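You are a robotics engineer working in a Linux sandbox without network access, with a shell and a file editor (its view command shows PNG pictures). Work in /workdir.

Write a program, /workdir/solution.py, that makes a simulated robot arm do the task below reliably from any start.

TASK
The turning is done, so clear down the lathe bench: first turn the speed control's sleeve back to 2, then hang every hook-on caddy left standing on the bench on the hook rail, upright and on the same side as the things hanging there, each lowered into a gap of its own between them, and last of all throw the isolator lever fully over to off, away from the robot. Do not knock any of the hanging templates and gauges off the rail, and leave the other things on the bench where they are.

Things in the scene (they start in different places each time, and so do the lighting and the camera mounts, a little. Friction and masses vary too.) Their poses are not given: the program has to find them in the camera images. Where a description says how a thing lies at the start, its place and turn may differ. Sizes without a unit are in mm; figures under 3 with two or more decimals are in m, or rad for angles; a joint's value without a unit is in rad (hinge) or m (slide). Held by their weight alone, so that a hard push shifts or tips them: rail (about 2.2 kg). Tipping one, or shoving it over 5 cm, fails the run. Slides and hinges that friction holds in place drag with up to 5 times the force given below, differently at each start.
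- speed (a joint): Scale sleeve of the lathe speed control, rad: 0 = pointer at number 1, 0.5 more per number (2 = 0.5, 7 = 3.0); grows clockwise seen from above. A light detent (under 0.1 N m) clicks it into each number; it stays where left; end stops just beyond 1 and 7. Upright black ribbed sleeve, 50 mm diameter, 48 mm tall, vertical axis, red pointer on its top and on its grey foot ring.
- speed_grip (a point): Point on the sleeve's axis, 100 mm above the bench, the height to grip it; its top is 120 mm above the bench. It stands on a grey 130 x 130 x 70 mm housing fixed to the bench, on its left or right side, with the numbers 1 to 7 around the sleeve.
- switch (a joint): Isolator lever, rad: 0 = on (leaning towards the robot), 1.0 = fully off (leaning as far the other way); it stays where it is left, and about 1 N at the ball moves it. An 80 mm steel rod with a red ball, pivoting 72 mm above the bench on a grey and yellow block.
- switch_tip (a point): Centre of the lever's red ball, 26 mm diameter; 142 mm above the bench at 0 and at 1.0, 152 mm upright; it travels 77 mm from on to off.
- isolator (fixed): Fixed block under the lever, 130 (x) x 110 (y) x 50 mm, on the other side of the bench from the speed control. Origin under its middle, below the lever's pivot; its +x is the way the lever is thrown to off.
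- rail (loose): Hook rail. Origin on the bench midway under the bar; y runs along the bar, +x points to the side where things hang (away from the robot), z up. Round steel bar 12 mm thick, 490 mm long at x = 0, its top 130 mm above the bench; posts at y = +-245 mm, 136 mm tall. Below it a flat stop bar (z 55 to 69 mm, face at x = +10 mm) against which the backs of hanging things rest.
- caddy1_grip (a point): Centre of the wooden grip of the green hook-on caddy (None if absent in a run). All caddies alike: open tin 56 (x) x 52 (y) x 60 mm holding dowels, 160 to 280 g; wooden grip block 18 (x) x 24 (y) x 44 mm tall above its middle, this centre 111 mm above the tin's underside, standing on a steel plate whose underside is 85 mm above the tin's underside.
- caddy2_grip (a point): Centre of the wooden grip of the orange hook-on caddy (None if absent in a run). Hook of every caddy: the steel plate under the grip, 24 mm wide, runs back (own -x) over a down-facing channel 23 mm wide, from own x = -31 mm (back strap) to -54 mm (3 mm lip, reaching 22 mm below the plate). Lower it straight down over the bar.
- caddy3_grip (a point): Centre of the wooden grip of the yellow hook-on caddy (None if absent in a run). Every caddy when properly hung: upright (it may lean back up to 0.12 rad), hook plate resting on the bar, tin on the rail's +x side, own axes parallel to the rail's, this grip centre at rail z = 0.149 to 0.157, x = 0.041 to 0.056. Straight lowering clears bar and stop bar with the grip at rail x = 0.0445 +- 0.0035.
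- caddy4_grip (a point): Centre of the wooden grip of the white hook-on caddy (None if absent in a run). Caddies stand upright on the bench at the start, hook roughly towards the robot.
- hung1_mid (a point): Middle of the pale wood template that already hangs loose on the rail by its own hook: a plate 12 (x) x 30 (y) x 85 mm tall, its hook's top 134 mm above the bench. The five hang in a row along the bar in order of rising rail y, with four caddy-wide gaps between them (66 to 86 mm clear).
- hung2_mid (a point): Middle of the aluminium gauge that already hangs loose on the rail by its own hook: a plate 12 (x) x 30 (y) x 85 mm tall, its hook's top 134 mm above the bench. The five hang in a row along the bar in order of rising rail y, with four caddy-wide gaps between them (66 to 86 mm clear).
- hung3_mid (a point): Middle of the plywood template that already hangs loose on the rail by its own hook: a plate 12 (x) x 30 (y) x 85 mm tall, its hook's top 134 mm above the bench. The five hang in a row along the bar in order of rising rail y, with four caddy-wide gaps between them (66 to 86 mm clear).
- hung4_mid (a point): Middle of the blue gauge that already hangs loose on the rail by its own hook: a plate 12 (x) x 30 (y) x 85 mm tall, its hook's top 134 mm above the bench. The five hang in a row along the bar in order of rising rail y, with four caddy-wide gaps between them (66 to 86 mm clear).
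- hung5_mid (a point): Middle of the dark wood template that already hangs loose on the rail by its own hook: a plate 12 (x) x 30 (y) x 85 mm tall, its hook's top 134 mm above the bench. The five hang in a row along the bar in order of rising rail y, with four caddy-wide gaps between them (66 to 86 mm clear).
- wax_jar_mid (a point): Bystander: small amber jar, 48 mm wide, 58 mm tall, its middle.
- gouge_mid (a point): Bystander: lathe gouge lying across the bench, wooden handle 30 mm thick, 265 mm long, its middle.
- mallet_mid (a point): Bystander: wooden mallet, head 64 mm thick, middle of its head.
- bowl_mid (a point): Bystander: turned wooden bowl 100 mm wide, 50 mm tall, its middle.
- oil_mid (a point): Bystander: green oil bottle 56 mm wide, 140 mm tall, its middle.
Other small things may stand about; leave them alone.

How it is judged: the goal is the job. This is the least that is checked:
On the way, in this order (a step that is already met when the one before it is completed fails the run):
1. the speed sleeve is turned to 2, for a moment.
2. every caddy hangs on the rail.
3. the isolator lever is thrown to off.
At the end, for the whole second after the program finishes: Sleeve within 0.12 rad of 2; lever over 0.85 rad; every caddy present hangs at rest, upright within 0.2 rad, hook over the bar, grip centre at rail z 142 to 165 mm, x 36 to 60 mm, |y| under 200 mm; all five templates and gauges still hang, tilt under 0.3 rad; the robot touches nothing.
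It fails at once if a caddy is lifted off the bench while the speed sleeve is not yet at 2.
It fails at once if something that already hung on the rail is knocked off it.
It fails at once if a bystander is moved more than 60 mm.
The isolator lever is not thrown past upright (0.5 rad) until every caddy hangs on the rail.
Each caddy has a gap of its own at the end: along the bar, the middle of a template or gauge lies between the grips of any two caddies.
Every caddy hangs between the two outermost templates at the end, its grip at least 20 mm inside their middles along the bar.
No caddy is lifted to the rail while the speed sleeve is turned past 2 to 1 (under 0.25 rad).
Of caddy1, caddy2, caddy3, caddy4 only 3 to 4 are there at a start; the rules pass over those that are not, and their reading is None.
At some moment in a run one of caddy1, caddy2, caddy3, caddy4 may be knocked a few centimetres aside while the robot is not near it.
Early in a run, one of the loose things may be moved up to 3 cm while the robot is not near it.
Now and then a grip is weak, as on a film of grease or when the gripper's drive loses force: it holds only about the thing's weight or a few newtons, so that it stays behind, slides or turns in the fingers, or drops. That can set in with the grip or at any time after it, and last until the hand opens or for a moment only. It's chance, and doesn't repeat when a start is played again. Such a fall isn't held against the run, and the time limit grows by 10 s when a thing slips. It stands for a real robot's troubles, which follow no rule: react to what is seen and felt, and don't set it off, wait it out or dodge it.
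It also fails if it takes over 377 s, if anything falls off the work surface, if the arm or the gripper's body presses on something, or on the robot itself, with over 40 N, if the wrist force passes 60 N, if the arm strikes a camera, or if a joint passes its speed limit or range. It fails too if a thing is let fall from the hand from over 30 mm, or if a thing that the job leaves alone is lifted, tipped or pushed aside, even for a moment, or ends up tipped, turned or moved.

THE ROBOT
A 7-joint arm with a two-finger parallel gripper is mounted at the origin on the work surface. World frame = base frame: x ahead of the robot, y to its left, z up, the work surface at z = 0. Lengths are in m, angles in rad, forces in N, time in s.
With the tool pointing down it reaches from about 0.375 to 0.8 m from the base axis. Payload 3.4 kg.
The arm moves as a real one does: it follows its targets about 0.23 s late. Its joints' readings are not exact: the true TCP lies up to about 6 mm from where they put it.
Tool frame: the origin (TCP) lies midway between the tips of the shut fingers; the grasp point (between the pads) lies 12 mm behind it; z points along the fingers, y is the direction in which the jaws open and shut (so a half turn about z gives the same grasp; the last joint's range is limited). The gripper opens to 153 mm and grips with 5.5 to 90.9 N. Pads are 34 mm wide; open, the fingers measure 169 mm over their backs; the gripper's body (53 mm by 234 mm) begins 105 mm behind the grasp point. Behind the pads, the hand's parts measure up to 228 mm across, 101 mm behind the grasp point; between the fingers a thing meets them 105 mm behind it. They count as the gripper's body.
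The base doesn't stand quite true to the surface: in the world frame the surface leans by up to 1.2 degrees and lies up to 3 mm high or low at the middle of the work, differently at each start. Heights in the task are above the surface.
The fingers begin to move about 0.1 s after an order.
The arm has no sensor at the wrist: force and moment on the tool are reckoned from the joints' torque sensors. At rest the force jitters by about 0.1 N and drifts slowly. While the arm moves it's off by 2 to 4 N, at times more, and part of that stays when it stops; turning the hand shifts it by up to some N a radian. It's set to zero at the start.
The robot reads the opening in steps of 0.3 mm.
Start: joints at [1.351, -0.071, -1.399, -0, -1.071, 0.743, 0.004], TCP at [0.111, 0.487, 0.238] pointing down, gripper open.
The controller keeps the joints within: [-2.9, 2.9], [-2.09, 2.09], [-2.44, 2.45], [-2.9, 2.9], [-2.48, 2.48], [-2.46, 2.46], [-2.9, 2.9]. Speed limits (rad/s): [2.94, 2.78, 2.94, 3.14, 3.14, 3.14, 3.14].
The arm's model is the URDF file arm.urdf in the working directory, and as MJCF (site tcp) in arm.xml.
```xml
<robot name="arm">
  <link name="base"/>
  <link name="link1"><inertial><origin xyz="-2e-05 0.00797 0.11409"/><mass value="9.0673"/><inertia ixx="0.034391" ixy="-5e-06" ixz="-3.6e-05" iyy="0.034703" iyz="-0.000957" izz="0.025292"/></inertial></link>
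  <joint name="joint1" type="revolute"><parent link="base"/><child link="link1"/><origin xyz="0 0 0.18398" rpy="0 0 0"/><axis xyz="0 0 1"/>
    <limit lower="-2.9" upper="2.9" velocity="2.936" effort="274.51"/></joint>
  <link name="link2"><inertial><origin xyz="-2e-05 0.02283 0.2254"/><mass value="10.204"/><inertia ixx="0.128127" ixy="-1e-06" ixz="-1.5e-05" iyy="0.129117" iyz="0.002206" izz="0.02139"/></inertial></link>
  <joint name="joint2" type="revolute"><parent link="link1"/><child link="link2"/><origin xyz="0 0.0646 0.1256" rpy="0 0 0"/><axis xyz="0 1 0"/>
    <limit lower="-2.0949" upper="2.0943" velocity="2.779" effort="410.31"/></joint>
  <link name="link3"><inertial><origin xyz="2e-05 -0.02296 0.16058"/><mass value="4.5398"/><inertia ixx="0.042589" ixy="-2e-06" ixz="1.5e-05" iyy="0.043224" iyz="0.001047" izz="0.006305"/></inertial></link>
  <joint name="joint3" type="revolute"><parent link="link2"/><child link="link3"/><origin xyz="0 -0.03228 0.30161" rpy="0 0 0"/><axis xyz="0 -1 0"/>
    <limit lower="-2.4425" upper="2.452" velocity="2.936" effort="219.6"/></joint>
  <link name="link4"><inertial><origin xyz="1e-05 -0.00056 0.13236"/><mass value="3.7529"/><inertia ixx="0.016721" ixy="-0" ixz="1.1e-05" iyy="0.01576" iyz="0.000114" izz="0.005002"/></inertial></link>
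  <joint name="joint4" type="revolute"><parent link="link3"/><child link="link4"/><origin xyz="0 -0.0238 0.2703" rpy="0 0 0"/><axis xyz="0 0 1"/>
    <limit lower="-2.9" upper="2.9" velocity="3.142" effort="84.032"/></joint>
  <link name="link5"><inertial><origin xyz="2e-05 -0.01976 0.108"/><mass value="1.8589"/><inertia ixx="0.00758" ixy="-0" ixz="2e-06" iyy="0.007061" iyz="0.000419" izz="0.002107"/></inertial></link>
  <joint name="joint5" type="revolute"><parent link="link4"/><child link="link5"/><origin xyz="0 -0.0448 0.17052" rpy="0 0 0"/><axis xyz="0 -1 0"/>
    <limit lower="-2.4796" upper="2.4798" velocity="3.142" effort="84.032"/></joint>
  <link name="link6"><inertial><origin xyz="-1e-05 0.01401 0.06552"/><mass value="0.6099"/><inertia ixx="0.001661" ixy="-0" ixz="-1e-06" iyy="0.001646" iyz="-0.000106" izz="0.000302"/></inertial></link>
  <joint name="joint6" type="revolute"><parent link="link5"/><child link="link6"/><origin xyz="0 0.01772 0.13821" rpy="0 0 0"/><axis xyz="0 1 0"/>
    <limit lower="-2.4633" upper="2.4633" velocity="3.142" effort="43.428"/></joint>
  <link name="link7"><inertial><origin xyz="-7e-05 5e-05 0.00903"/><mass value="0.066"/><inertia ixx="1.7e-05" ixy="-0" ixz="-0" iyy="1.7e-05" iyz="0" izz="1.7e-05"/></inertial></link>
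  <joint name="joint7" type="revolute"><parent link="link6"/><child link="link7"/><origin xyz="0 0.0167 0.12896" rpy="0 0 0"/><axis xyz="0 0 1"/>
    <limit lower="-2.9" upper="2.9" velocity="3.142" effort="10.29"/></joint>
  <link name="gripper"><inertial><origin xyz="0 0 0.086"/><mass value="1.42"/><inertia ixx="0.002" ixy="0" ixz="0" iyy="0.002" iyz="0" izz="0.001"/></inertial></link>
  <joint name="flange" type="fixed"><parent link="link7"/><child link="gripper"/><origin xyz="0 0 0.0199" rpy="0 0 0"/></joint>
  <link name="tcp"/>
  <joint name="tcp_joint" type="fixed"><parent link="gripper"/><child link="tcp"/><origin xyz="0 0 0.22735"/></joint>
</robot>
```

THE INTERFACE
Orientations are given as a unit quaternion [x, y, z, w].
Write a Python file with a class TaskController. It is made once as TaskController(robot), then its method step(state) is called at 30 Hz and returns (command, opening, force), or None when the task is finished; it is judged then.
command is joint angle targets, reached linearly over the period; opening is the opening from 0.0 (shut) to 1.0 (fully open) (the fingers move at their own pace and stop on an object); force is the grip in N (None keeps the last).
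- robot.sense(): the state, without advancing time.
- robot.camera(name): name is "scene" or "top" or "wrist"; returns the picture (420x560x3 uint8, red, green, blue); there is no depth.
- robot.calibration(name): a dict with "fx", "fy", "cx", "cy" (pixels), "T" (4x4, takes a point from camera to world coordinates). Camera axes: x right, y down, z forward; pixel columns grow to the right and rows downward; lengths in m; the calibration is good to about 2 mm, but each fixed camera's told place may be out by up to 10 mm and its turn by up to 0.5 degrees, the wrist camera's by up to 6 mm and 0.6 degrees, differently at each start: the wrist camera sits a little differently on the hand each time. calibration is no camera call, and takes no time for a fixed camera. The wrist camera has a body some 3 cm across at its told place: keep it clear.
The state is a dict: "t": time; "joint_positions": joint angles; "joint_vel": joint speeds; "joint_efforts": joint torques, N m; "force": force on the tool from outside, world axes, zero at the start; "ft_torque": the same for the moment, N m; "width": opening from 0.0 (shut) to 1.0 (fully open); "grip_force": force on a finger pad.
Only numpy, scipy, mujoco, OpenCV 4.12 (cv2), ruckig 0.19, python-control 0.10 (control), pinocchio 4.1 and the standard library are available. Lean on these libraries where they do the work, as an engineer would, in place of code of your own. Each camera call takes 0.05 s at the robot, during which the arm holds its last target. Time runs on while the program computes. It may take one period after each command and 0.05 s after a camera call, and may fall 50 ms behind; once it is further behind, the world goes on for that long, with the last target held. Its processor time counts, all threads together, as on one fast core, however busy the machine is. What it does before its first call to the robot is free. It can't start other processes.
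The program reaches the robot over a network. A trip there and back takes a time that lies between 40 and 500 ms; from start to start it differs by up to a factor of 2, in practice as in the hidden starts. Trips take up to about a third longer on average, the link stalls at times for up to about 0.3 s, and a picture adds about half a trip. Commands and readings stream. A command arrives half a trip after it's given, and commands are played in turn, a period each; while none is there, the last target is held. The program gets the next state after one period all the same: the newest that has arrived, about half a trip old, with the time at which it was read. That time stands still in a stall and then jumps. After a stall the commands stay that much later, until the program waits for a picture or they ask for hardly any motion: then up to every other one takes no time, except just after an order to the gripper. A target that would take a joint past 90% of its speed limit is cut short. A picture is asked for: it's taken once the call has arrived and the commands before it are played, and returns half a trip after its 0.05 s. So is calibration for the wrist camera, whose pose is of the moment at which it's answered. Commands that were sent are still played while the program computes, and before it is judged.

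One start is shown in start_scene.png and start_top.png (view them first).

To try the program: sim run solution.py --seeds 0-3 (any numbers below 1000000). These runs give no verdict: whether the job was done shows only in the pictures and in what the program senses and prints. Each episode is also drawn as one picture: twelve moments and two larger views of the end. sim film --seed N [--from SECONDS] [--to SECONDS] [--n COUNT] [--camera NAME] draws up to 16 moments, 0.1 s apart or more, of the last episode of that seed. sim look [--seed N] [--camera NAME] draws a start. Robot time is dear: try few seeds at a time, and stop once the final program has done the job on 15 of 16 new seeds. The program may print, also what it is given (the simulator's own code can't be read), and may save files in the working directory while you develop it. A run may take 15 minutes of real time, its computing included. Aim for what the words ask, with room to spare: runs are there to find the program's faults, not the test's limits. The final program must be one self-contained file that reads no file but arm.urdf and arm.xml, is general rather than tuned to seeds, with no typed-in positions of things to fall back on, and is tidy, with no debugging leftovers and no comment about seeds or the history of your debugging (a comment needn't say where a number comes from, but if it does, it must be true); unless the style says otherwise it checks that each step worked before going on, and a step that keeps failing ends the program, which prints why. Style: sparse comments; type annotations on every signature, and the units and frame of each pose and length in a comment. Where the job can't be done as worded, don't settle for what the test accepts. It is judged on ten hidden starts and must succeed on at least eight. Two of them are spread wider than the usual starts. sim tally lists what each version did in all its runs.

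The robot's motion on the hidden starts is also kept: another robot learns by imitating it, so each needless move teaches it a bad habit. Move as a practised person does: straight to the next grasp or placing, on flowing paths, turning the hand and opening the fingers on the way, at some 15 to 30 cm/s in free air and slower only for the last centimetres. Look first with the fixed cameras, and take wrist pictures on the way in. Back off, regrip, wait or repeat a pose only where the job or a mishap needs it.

View /workdir/start_scene.png

View /workdir/start_top.png

```bash
cd /workdir; ls -la; cat arm.xml; sim --help; sim run --help; sim look --help; sim film --help; nproc; python -V
```

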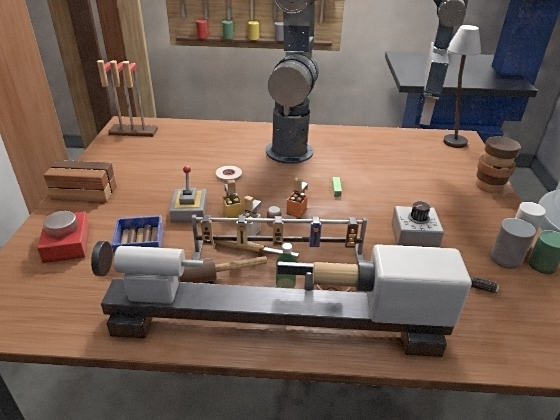

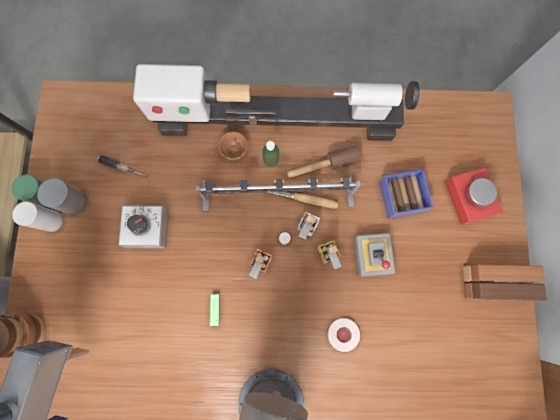

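```text
total 648
drwxr-xr-x  3 agent agent   4096 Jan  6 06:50 .
drwxr-xr-x 23 root  root    4096 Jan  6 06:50 ..
-rw-r--r--  1 agent agent   3488 Jan  1  1970 arm.urdf
-rw-r--r--  1 agent agent   2423 Jan  1  1970 arm.xml
drwxr-xr-x  2 agent agent   4096 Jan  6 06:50 pics
-rw-r--r--  1 agent agent 346935 Jan  1  1970 start_scene.png
-rw-r--r--  1 agent agent 293517 Jan  1  1970 start_top.png
<mujoco model="arm">
  <compiler angle="radian" eulerseq="XYZ"/>
  <worldbody>
    <body name="link1" pos="0 0 0.18398" euler="0 0 0">
      <joint name="joint1" axis="0 0 1" range="-2.9 2.9" armature="11.5"/>
      <inertial pos="-2e-05 0.00797 0.11409" mass="9.0673" fullinertia="0.034391 0.034703 0.025292 -5e-06 -3.6e-05 -0.000957"/>
      <body name="link2" pos="0 0.0646 0.1256" euler="0 0 0">
        <joint name="joint2" axis="0 1 0" range="-2.0949 2.0943" armature="19.7"/>
        <inertial pos="-2e-05 0.02283 0.2254" mass="10.204" fullinertia="0.128127 0.129117 0.02139 -1e-06 -1.5e-05 0.002206"/>
        <body name="link3" pos="0 -0.03228 0.30161" euler="0 0 0">
          <joint name="joint3" axis="0 -1 0" range="-2.4425 2.452" armature="10.8"/>
          <inertial pos="2e-05 -0.02296 0.16058" mass="4.5398" fullinertia="0.042589 0.043224 0.006305 -2e-06 1.5e-05 0.001047"/>
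          <body name="link4" pos="0 -0.0238 0.2703" euler="0 0 0">
            <joint name="joint4" axis="0 0 1" range="-2.9 2.9" armature="1.33"/>
            <inertial pos="1e-05 -0.00056 0.13236" mass="3.7529" fullinertia="0.016721 0.01576 0.005002 -0 1.1e-05 0.000114"/>
            <body name="link5" pos="0 -0.0448 0.17052" euler="0 0 0">
              <joint name="joint5" axis="0 -1 0" range="-2.4796 2.4798" armature="0.683"/>
              <inertial pos="2e-05 -0.01976 0.108" mass="1.8589" fullinertia="0.00758 0.007061 0.002107 -0 2e-06 0.000419"/>
              <body name="link6" pos="0 0.01772 0.13821" euler="0 0 0">
                <joint name="joint6" axis="0 1 0" range="-2.4633 2.4633" armature="0.244"/>
                <inertial pos="-1e-05 0.01401 0.06552" mass="0.6099" fullinertia="0.001661 0.001646 0.000302 -0 -1e-06 -0.000106"/>
                <body name="link7" pos="0 0.0167 0.12896" euler="0 0 0">
                  <joint name="joint7" axis="0 0 1" range="-2.9 2.9" armature="0.0309"/>
                  <inertial pos="-7e-05 5e-05 0.00903" mass="0.066" fullinertia="1.7e-05 1.7e-05 1.7e-05 -0 -0 0"/>
                  <body name="gripper" pos="0 0 0.0199" euler="0 0 0">
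                    <inertial pos="0 0 0.086" mass="1.42" diaginertia="0.002 0.002 0.001"/>
                    <site name="tcp" pos="0 0 0.22735"/>
                  </body>
                </body>
              </body>
            </body>
          </body>
        </body>
      </body>
    </body>
  </worldbody>
</mujoco>usage: sim [-h] {run,look,film,tally} ...

positional arguments:
  {run,look,film,tally}

options:
  -h, --help            show this help message and exit
usage: sim run [-h] [--seeds SEEDS] [--film] program

positional arguments:
  program

options:
  -h, --help     show this help message and exit
  --seeds SEEDS
  --film
usage: sim look [-h] [--seed SEED] [--camera CAMERA]

options:
  -h, --help       show this help message and exit
  --seed SEED
  --camera CAMERA
usage: sim film [-h] [--seed SEED] [--from START] [--to STOP] [--n N]
                [--camera CAMERA]

options:
  -h, --help       show this help message and exit
  --seed SEED
  --from START
  --to STOP
  --n N
  --camera CAMERA
4
Python 3.13.15
```

```bash
cd /workdir; sim look --seed 0; sim look --seed 1 --camera top; sim look --seed 1 --camera wrist; ls -la pics; sim tally; python -c "import matplotlib; print(1)"; python -c "import PIL; print(1)"
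```

```text
picture: /workdir/pics/look_1.png
picture: /workdir/pics/look_2.png
picture: /workdir/pics/look_3.png
total 884
drwxr-xr-x 2 agent agent   4096 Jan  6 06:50 .
drwxr-xr-x 3 agent agent   4096 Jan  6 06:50 ..
-rw-r--r-- 1 agent agent 338677 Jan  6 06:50 look_1.png
-rw-r--r-- 1 agent agent 294601 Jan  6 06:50 look_2.png
-rw-r--r-- 1 agent agent 260010 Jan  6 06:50 look_3.png
no runs yet
1
1
```

View /workdir/pics/look_1.png

View /workdir/pics/look_2.png

View /workdir/pics/look_3.png

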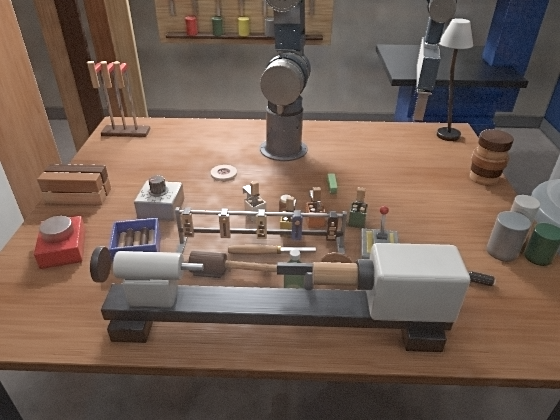

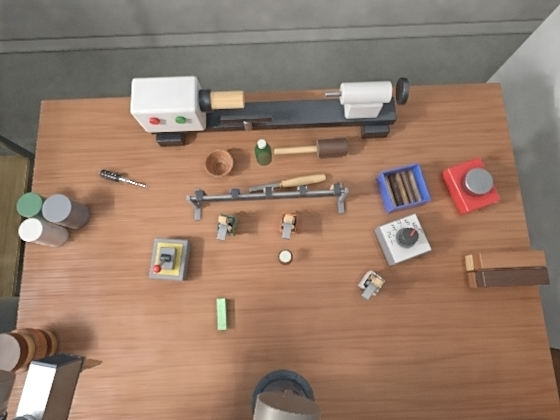

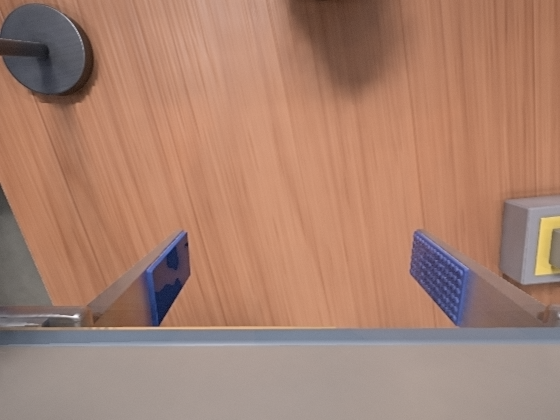

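```bash
cd /workdir; mkdir -p dev/looks; for s in $(seq 0 23); do for c in top scene; do f=$(sim look --seed $s --camera $c | awk '{print $2}'); mv $f dev/looks/${c}_$s.png; done; done
cat > dev/mont.py <<'E'
import cv2,sys,numpy as np
def mont(ims,cols,out):
    h=max(i.shape[0] for i in ims);w=max(i.shape[1] for i in ims)
    rows=(len(ims)+cols-1)//cols
    M=np.zeros((rows*h,cols*w,3),np.uint8)
    for k,i in enumerate(ims): M[k//cols*h:k//cols*h+i.shape[0],k%cols*w:k%cols*w+i.shape[1]]=i
    cv2.imwrite(out,M)
E
cd dev; python -c "
from mont import *
mont([cv2.resize(cv2.imread(f'looks/top_{s}.png')[110:350,100:460],None,fx=1.6,fy=1.6,interpolation=cv2.INTER_CUBIC) for s in range(12)],3,'m1.png')
mont([cv2.resize(cv2.imread(f'looks/top_{s}.png')[110:350,100:460],None,fx=1.6,fy=1.6,interpolation=cv2.INTER_CUBIC) for s in range(12,24)],3,'m2.png')
"
```

View /workdir/dev/m1.png

View /workdir/dev/m2.png

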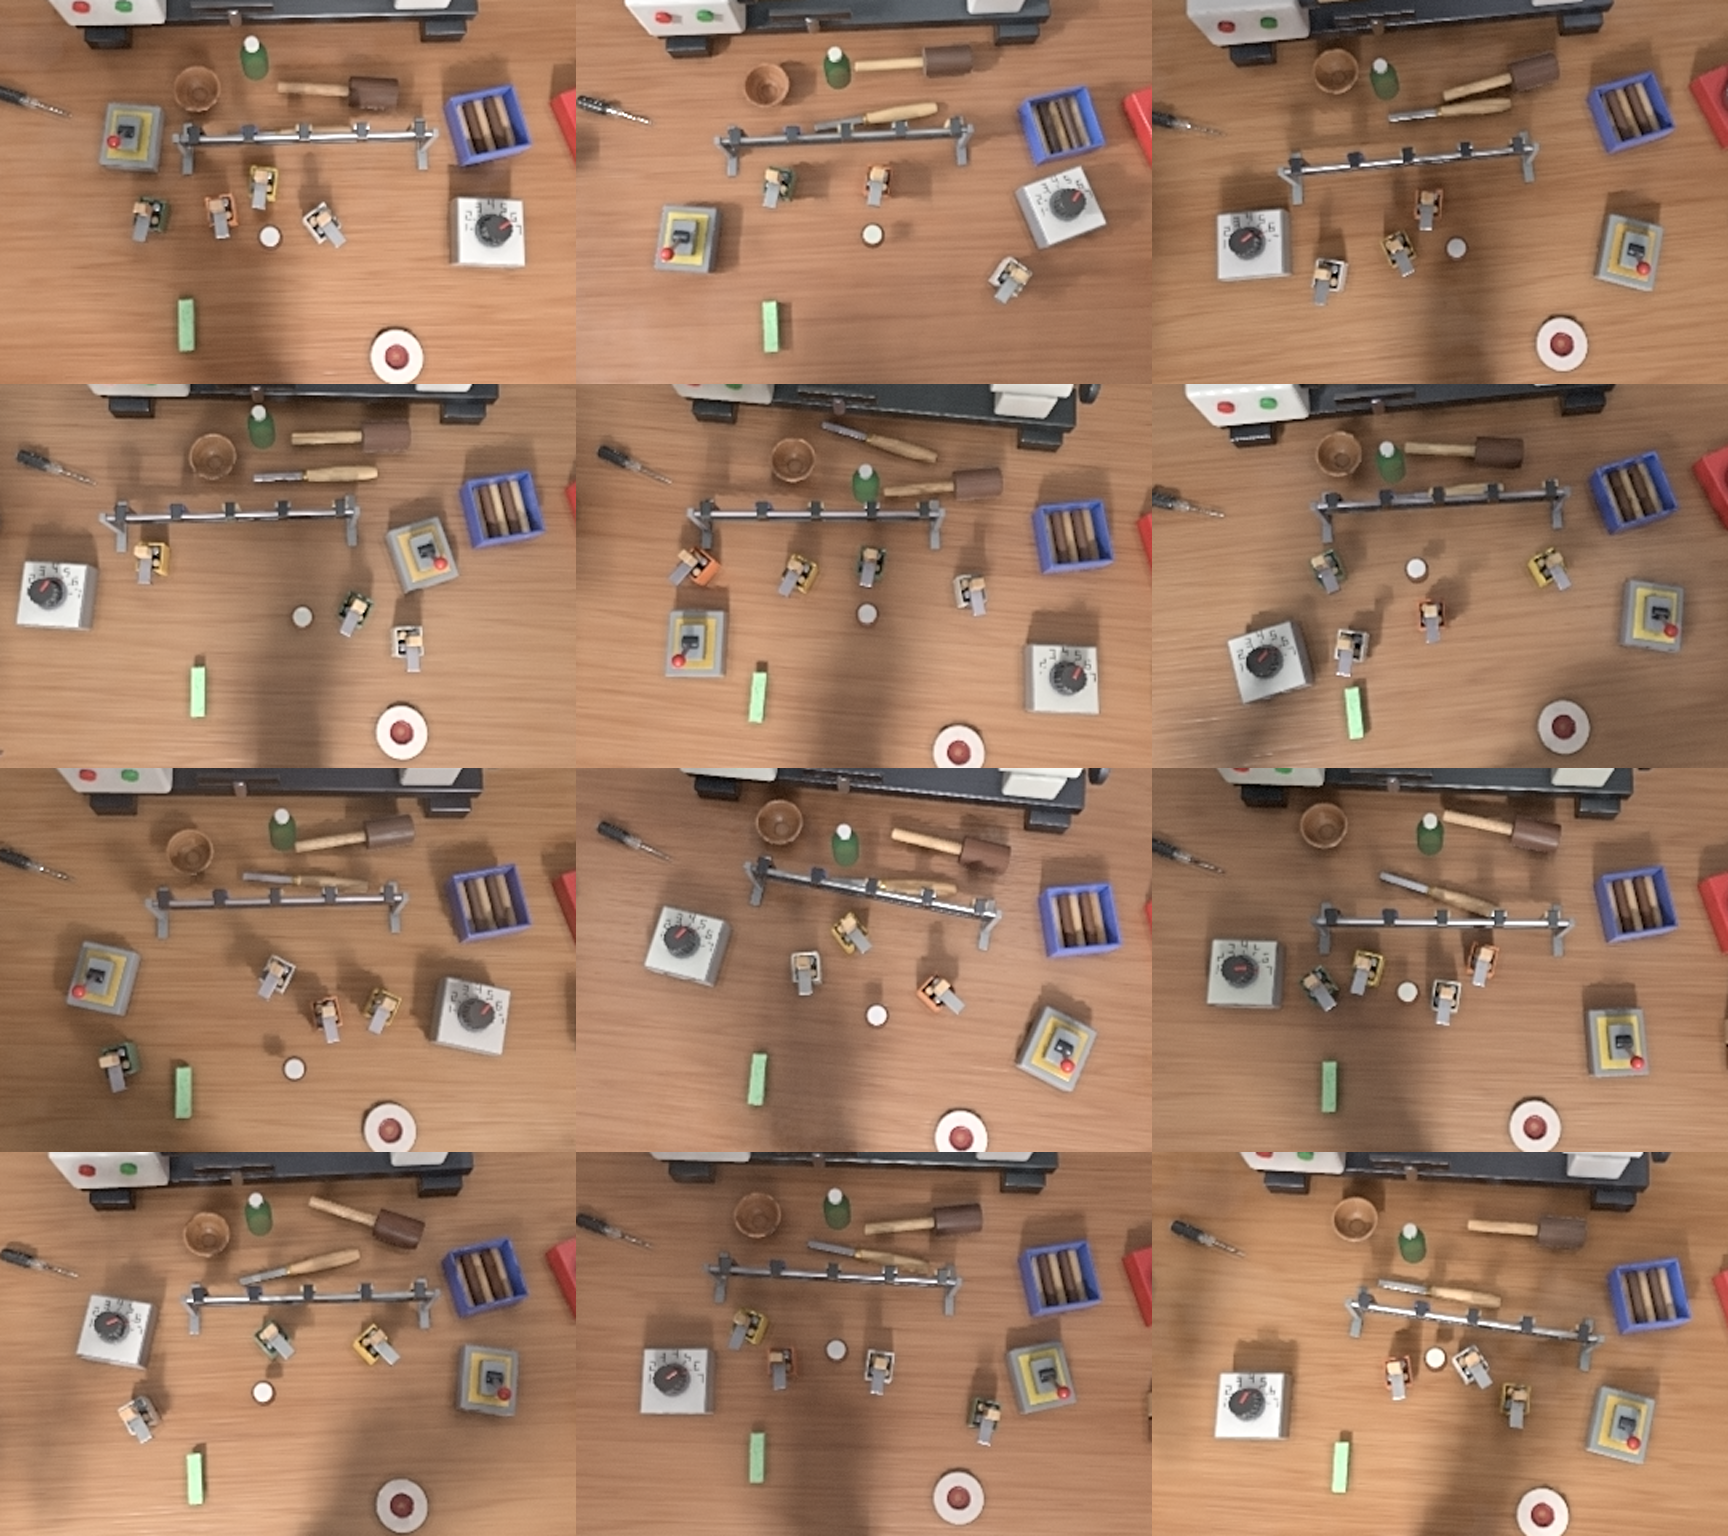

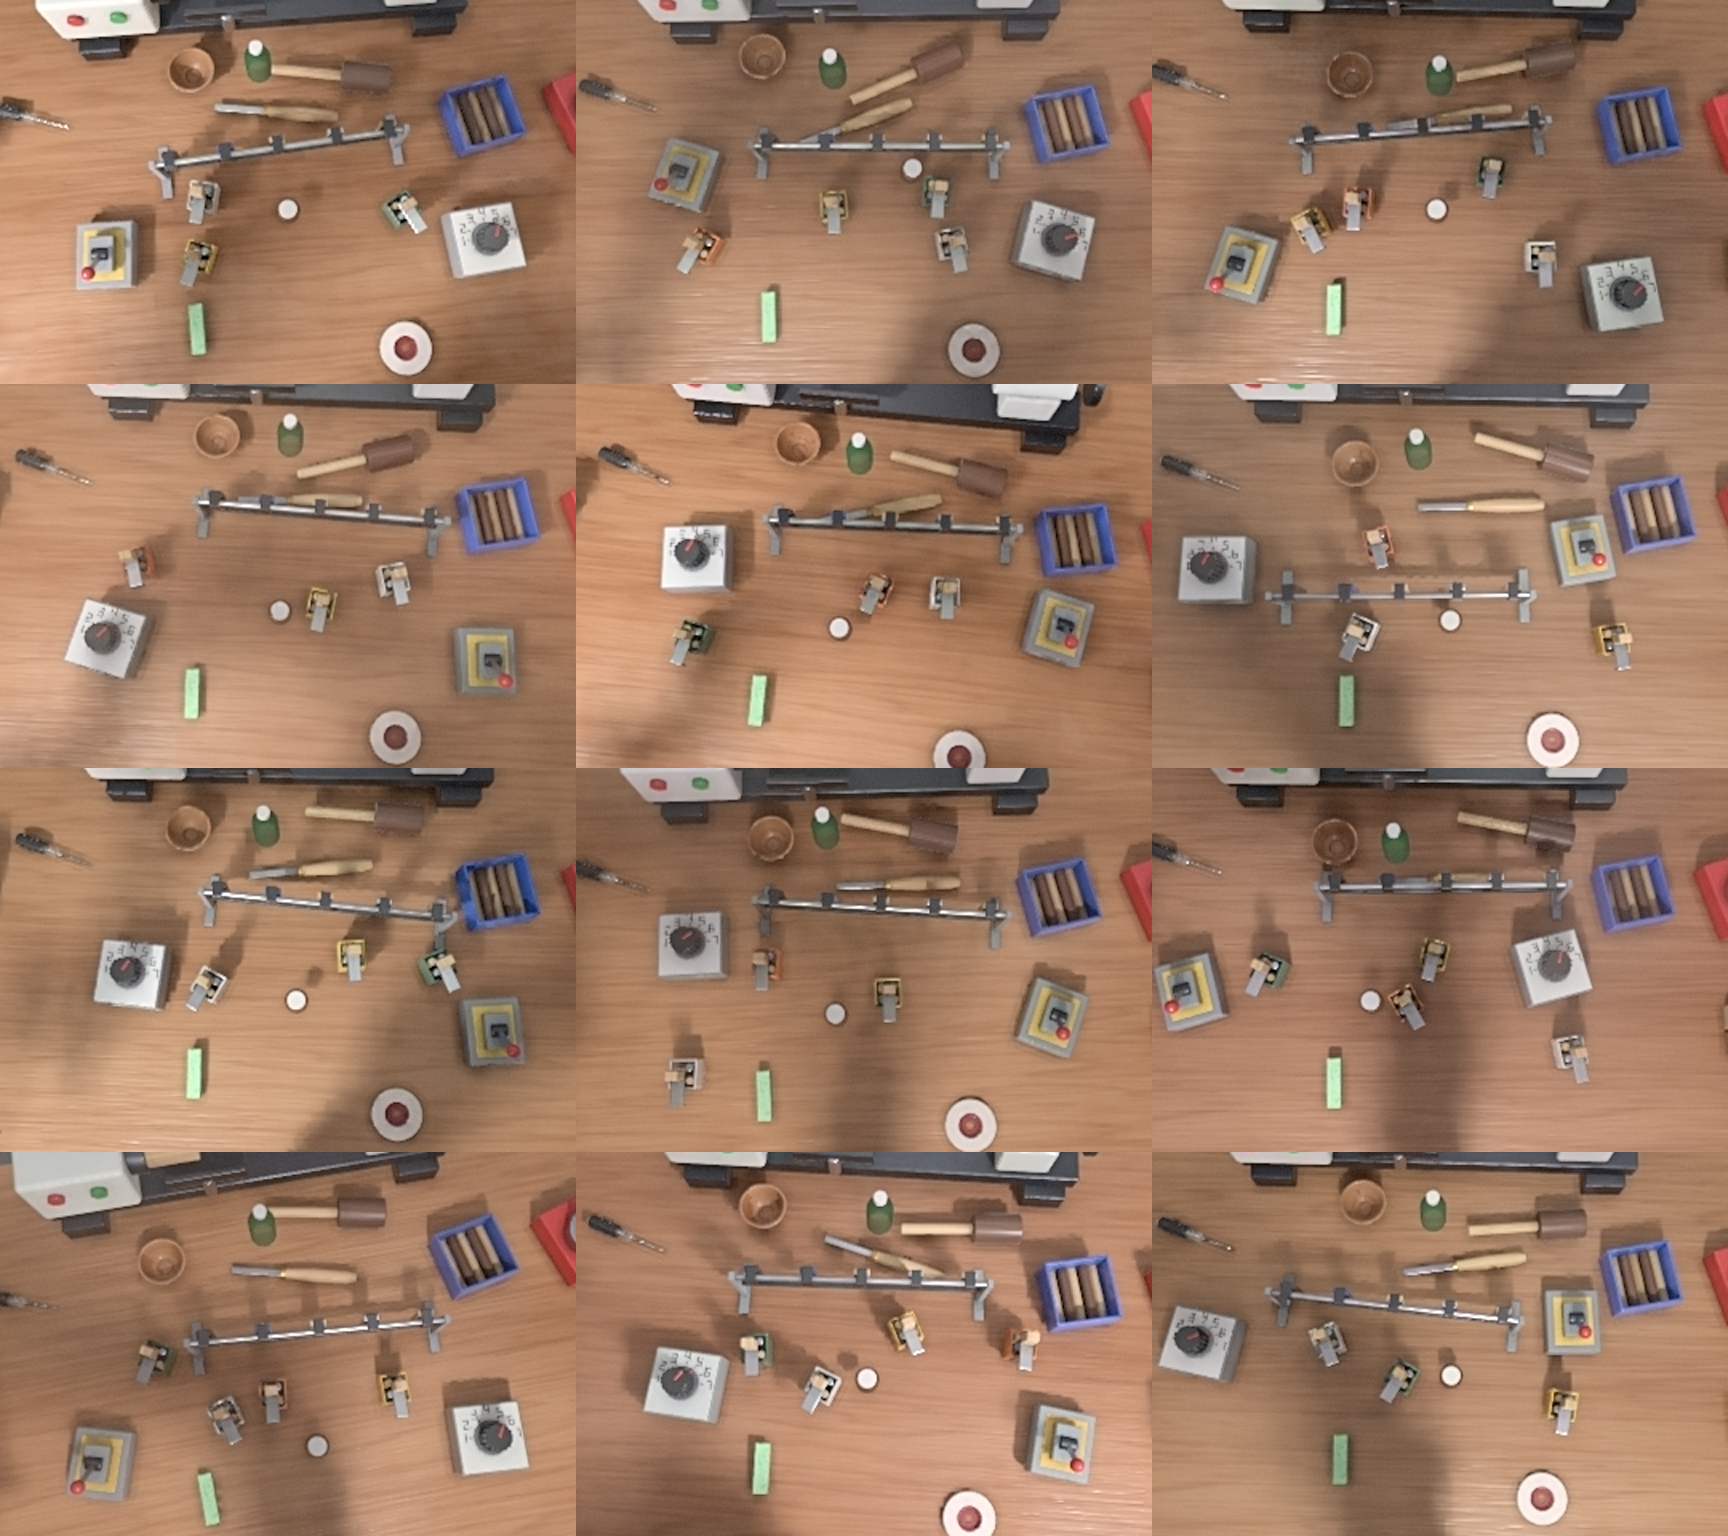

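```bash
cd /workdir; mkdir -p dev/data; cat > dev/probe0.py <<'E'
import numpy as np, pickle, time, os
class TaskController:
    def __init__(s, robot):
        d={'s0':robot.sense()}
        for c in ('top','scene','wrist'):
            d[c]=robot.camera(c); d[c+'_cal']=robot.calibration(c)
            print(c, robot.sense()['t'])
        d['s1']=robot.sense()
        pickle.dump(d,open('/workdir/dev/data/p0_%d.pkl'%time.time_ns(),'wb'))
        np.set_printoptions(precision=4,suppress=True)
        print({k:v for k,v in d.items() if k.endswith('cal') or k[0]=='s' and k!='scene'})
    def step(s,state): return None
E
time sim run dev/probe0.py --seeds 0-1; ls dev/data pics
```

```text
seed 0: ran (2.78 s)
  peaks (forces smoothed over 0.04 s; joint_speed as a share of its limit): {'wrist_N': 0.02, 'joint_speed': 0.0}
  printed:
    top 0.2667
    scene 0.7167
    wrist 1.3583
    {'s0': {'t': 0.0, 'joint_positions': array([ 1.3507, -0.0705, -1.3995,  0.0001, -1.0712,  0.7428,  0.0037]), 'joint_vel': array([-0.0011, -0.0005, -0.0008, -0.0001,  0.0007,  0.0019,  0.0004]), 'joint_efforts': array([ -0.0744, -37.8623,  41.2879,  -1.3869,   3.1764,   0.0612,
             0.0543]), 'force': array([0., 0., 0.]), 'ft_torque': array([-0.0041, -0.0026, -0.0061]), 'grip_force': 0.0, 'width': 1.0003008502289077}, 'top_cal': {'fx': 372.8709591532554, 'fy': 372.8709591532554, 'cx': 283.2158791824666, 'cy': 211.16137678810966, 'T': array([[-0.0282, -0.9777,  0.2082,  0.345 ],
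           [-0.9995,  0.0304,  0.0074, -0.0418],
           [-0.0136, -0.2079, -0.9781,  1.2278],
           [ 0.    ,  0.    ,  0.    ,  1.    ]])}, 'scene_cal': {'fx': 461.0746935638014, 'fy': 461.0746935638014, 'cx': 274.3479524586484, 'cy': 211.56827268865237, 'T': array([[-0.0318,  0.5873, -0.8087,  1.7065],
           [ 0.9993,  0.035 , -0.0138,  0.0053],
           [ 0.0202, -0.8086, -0.588 ,  0.939 ],
           [ 0.    ,  0.    ,  0.    ,  1.    ]])}, 'wrist_cal': {'fx': 318.79457958411547, 'fy': 318.79457958411547, 'cx': 281.03855754202044, 'cy': 208.68387973764447, 'T': array([[ 0.9752, -0.2144, -0.0552,  0.1134],
           [-0.2214, -0.9434, -0.2469,  0.5713],
           [ 0.0009,  0.253 , -0.9675,  0.4451],
           [ 0.    ,  0.    ,  0.    ,  1.    ]])}, 's1': {'t': 1.3583, 'joint_positions': array([ 1.3507, -0.0705, -1.3995,  0.0001, -1.0712,  0.7428,  0.0037]), 'joint_vel': array([-0.0001,  0.0008,  0.0002, -0.0009, -0.0001,  0.0008, -0.0007]), 'joint_efforts': array([  0.0923, -37.8663,  41.1263,  -1.3389,   3.2315,   0.0196,
             0.0219]), 'force': array([ 0.0166, -0.1245,  0.0216]), 'ft_torque': array([-0.0275, -0.0072, -0.0033]), 'grip_force': 0.0, 'width': 1.0003008502289077}}
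seed 1: ran (2.53 s)
  peaks (forces smoothed over 0.04 s; joint_speed as a share of its limit): {'wrist_N': 0.03, 'joint_speed': 0.0}
  printed:
    top 0.2333
    scene 0.6167
    wrist 1.1417
    {'s0': {'t': 0.0, 'joint_positions': array([ 1.3507, -0.0705, -1.3986,  0.0001, -1.0712,  0.7428,  0.0037]), 'joint_vel': array([-0.0012, -0.0002,  0.0015,  0.001 ,  0.0001,  0.0008,  0.0004]), 'joint_efforts': array([ -0.6984, -36.8686,  43.2935,  -1.8294,   3.3455,   0.0209,
             0.0534]), 'force': array([0., 0., 0.]), 'ft_torque': array([ 0.006 , -0.0138,  0.0041]), 'grip_force': 0.0, 'width': 1.0003008502289077}, 'top_cal': {'fx': 372.8709591532554, 'fy': 372.8709591532554, 'cx': 283.2158791824666, 'cy': 211.16137678810966, 'T': array([[-0.0399, -0.9789,  0.2004,  0.3428],
           [-0.9991,  0.0412,  0.0022, -0.0147],
           [-0.0104, -0.2002, -0.9797,  1.247 ],
           [ 0.    ,  0.    ,  0.    ,  1.    ]])}, 'scene_cal': {'fx': 461.0746935638014, 'fy': 461.0746935638014, 'cx': 274.3479524586484, 'cy': 211.56827268865237, 'T': array([[-0.0094,  0.5624, -0.8268,  1.7253],
           [ 0.9999,  0.0126, -0.0028, -0.0035],
           [ 0.0089, -0.8268, -0.5625,  0.8751],
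           [ 0.    ,  0.    ,  0.    ,  1.    ]])}, 'wrist_cal': {'fx': 318.79457958411547, 'fy': 318.79457958411547, 'cx': 281.03855754202044, 'cy': 208.68387973764447, 'T': array([[ 0.9752, -0.2144, -0.055 ,  0.1134],
           [-0.2214, -0.9436, -0.2461,  0.5714],
           [ 0.0009,  0.2521, -0.9677,  0.4457],
           [ 0.    ,  0.    ,  0.    ,  1.    ]])}, 's1': {'t': 1.1417, 'joint_positions': array([ 1.3507, -0.0705, -1.3986,  0.0001, -1.0712,  0.7428,  0.0037]), 'joint_vel': array([ 0.0011,  0.0002, -0.0001,  0.0007,  0.0008,  0.0007, -0.0003]), 'joint_efforts': array([ -0.6968, -36.8903,  43.2422,  -2.1534,   3.2964,  -0.1261,
             0.0527]), 'force': array([-0.1043,  0.027 , -0.032 ]), 'ft_torque': array([ 0.0047,  0.0072, -0.0024]), 'grip_force': 0.0, 'width': 1.0003008502289077}}
2 run
dev/data:
p0_1799218363024598460.pkl
p0_1799218363187445733.pkl

pics:
look_1.png
look_2.png
look_3.png

real	0m3.957s
user	0m0.032s
sys	0m0.004s
```

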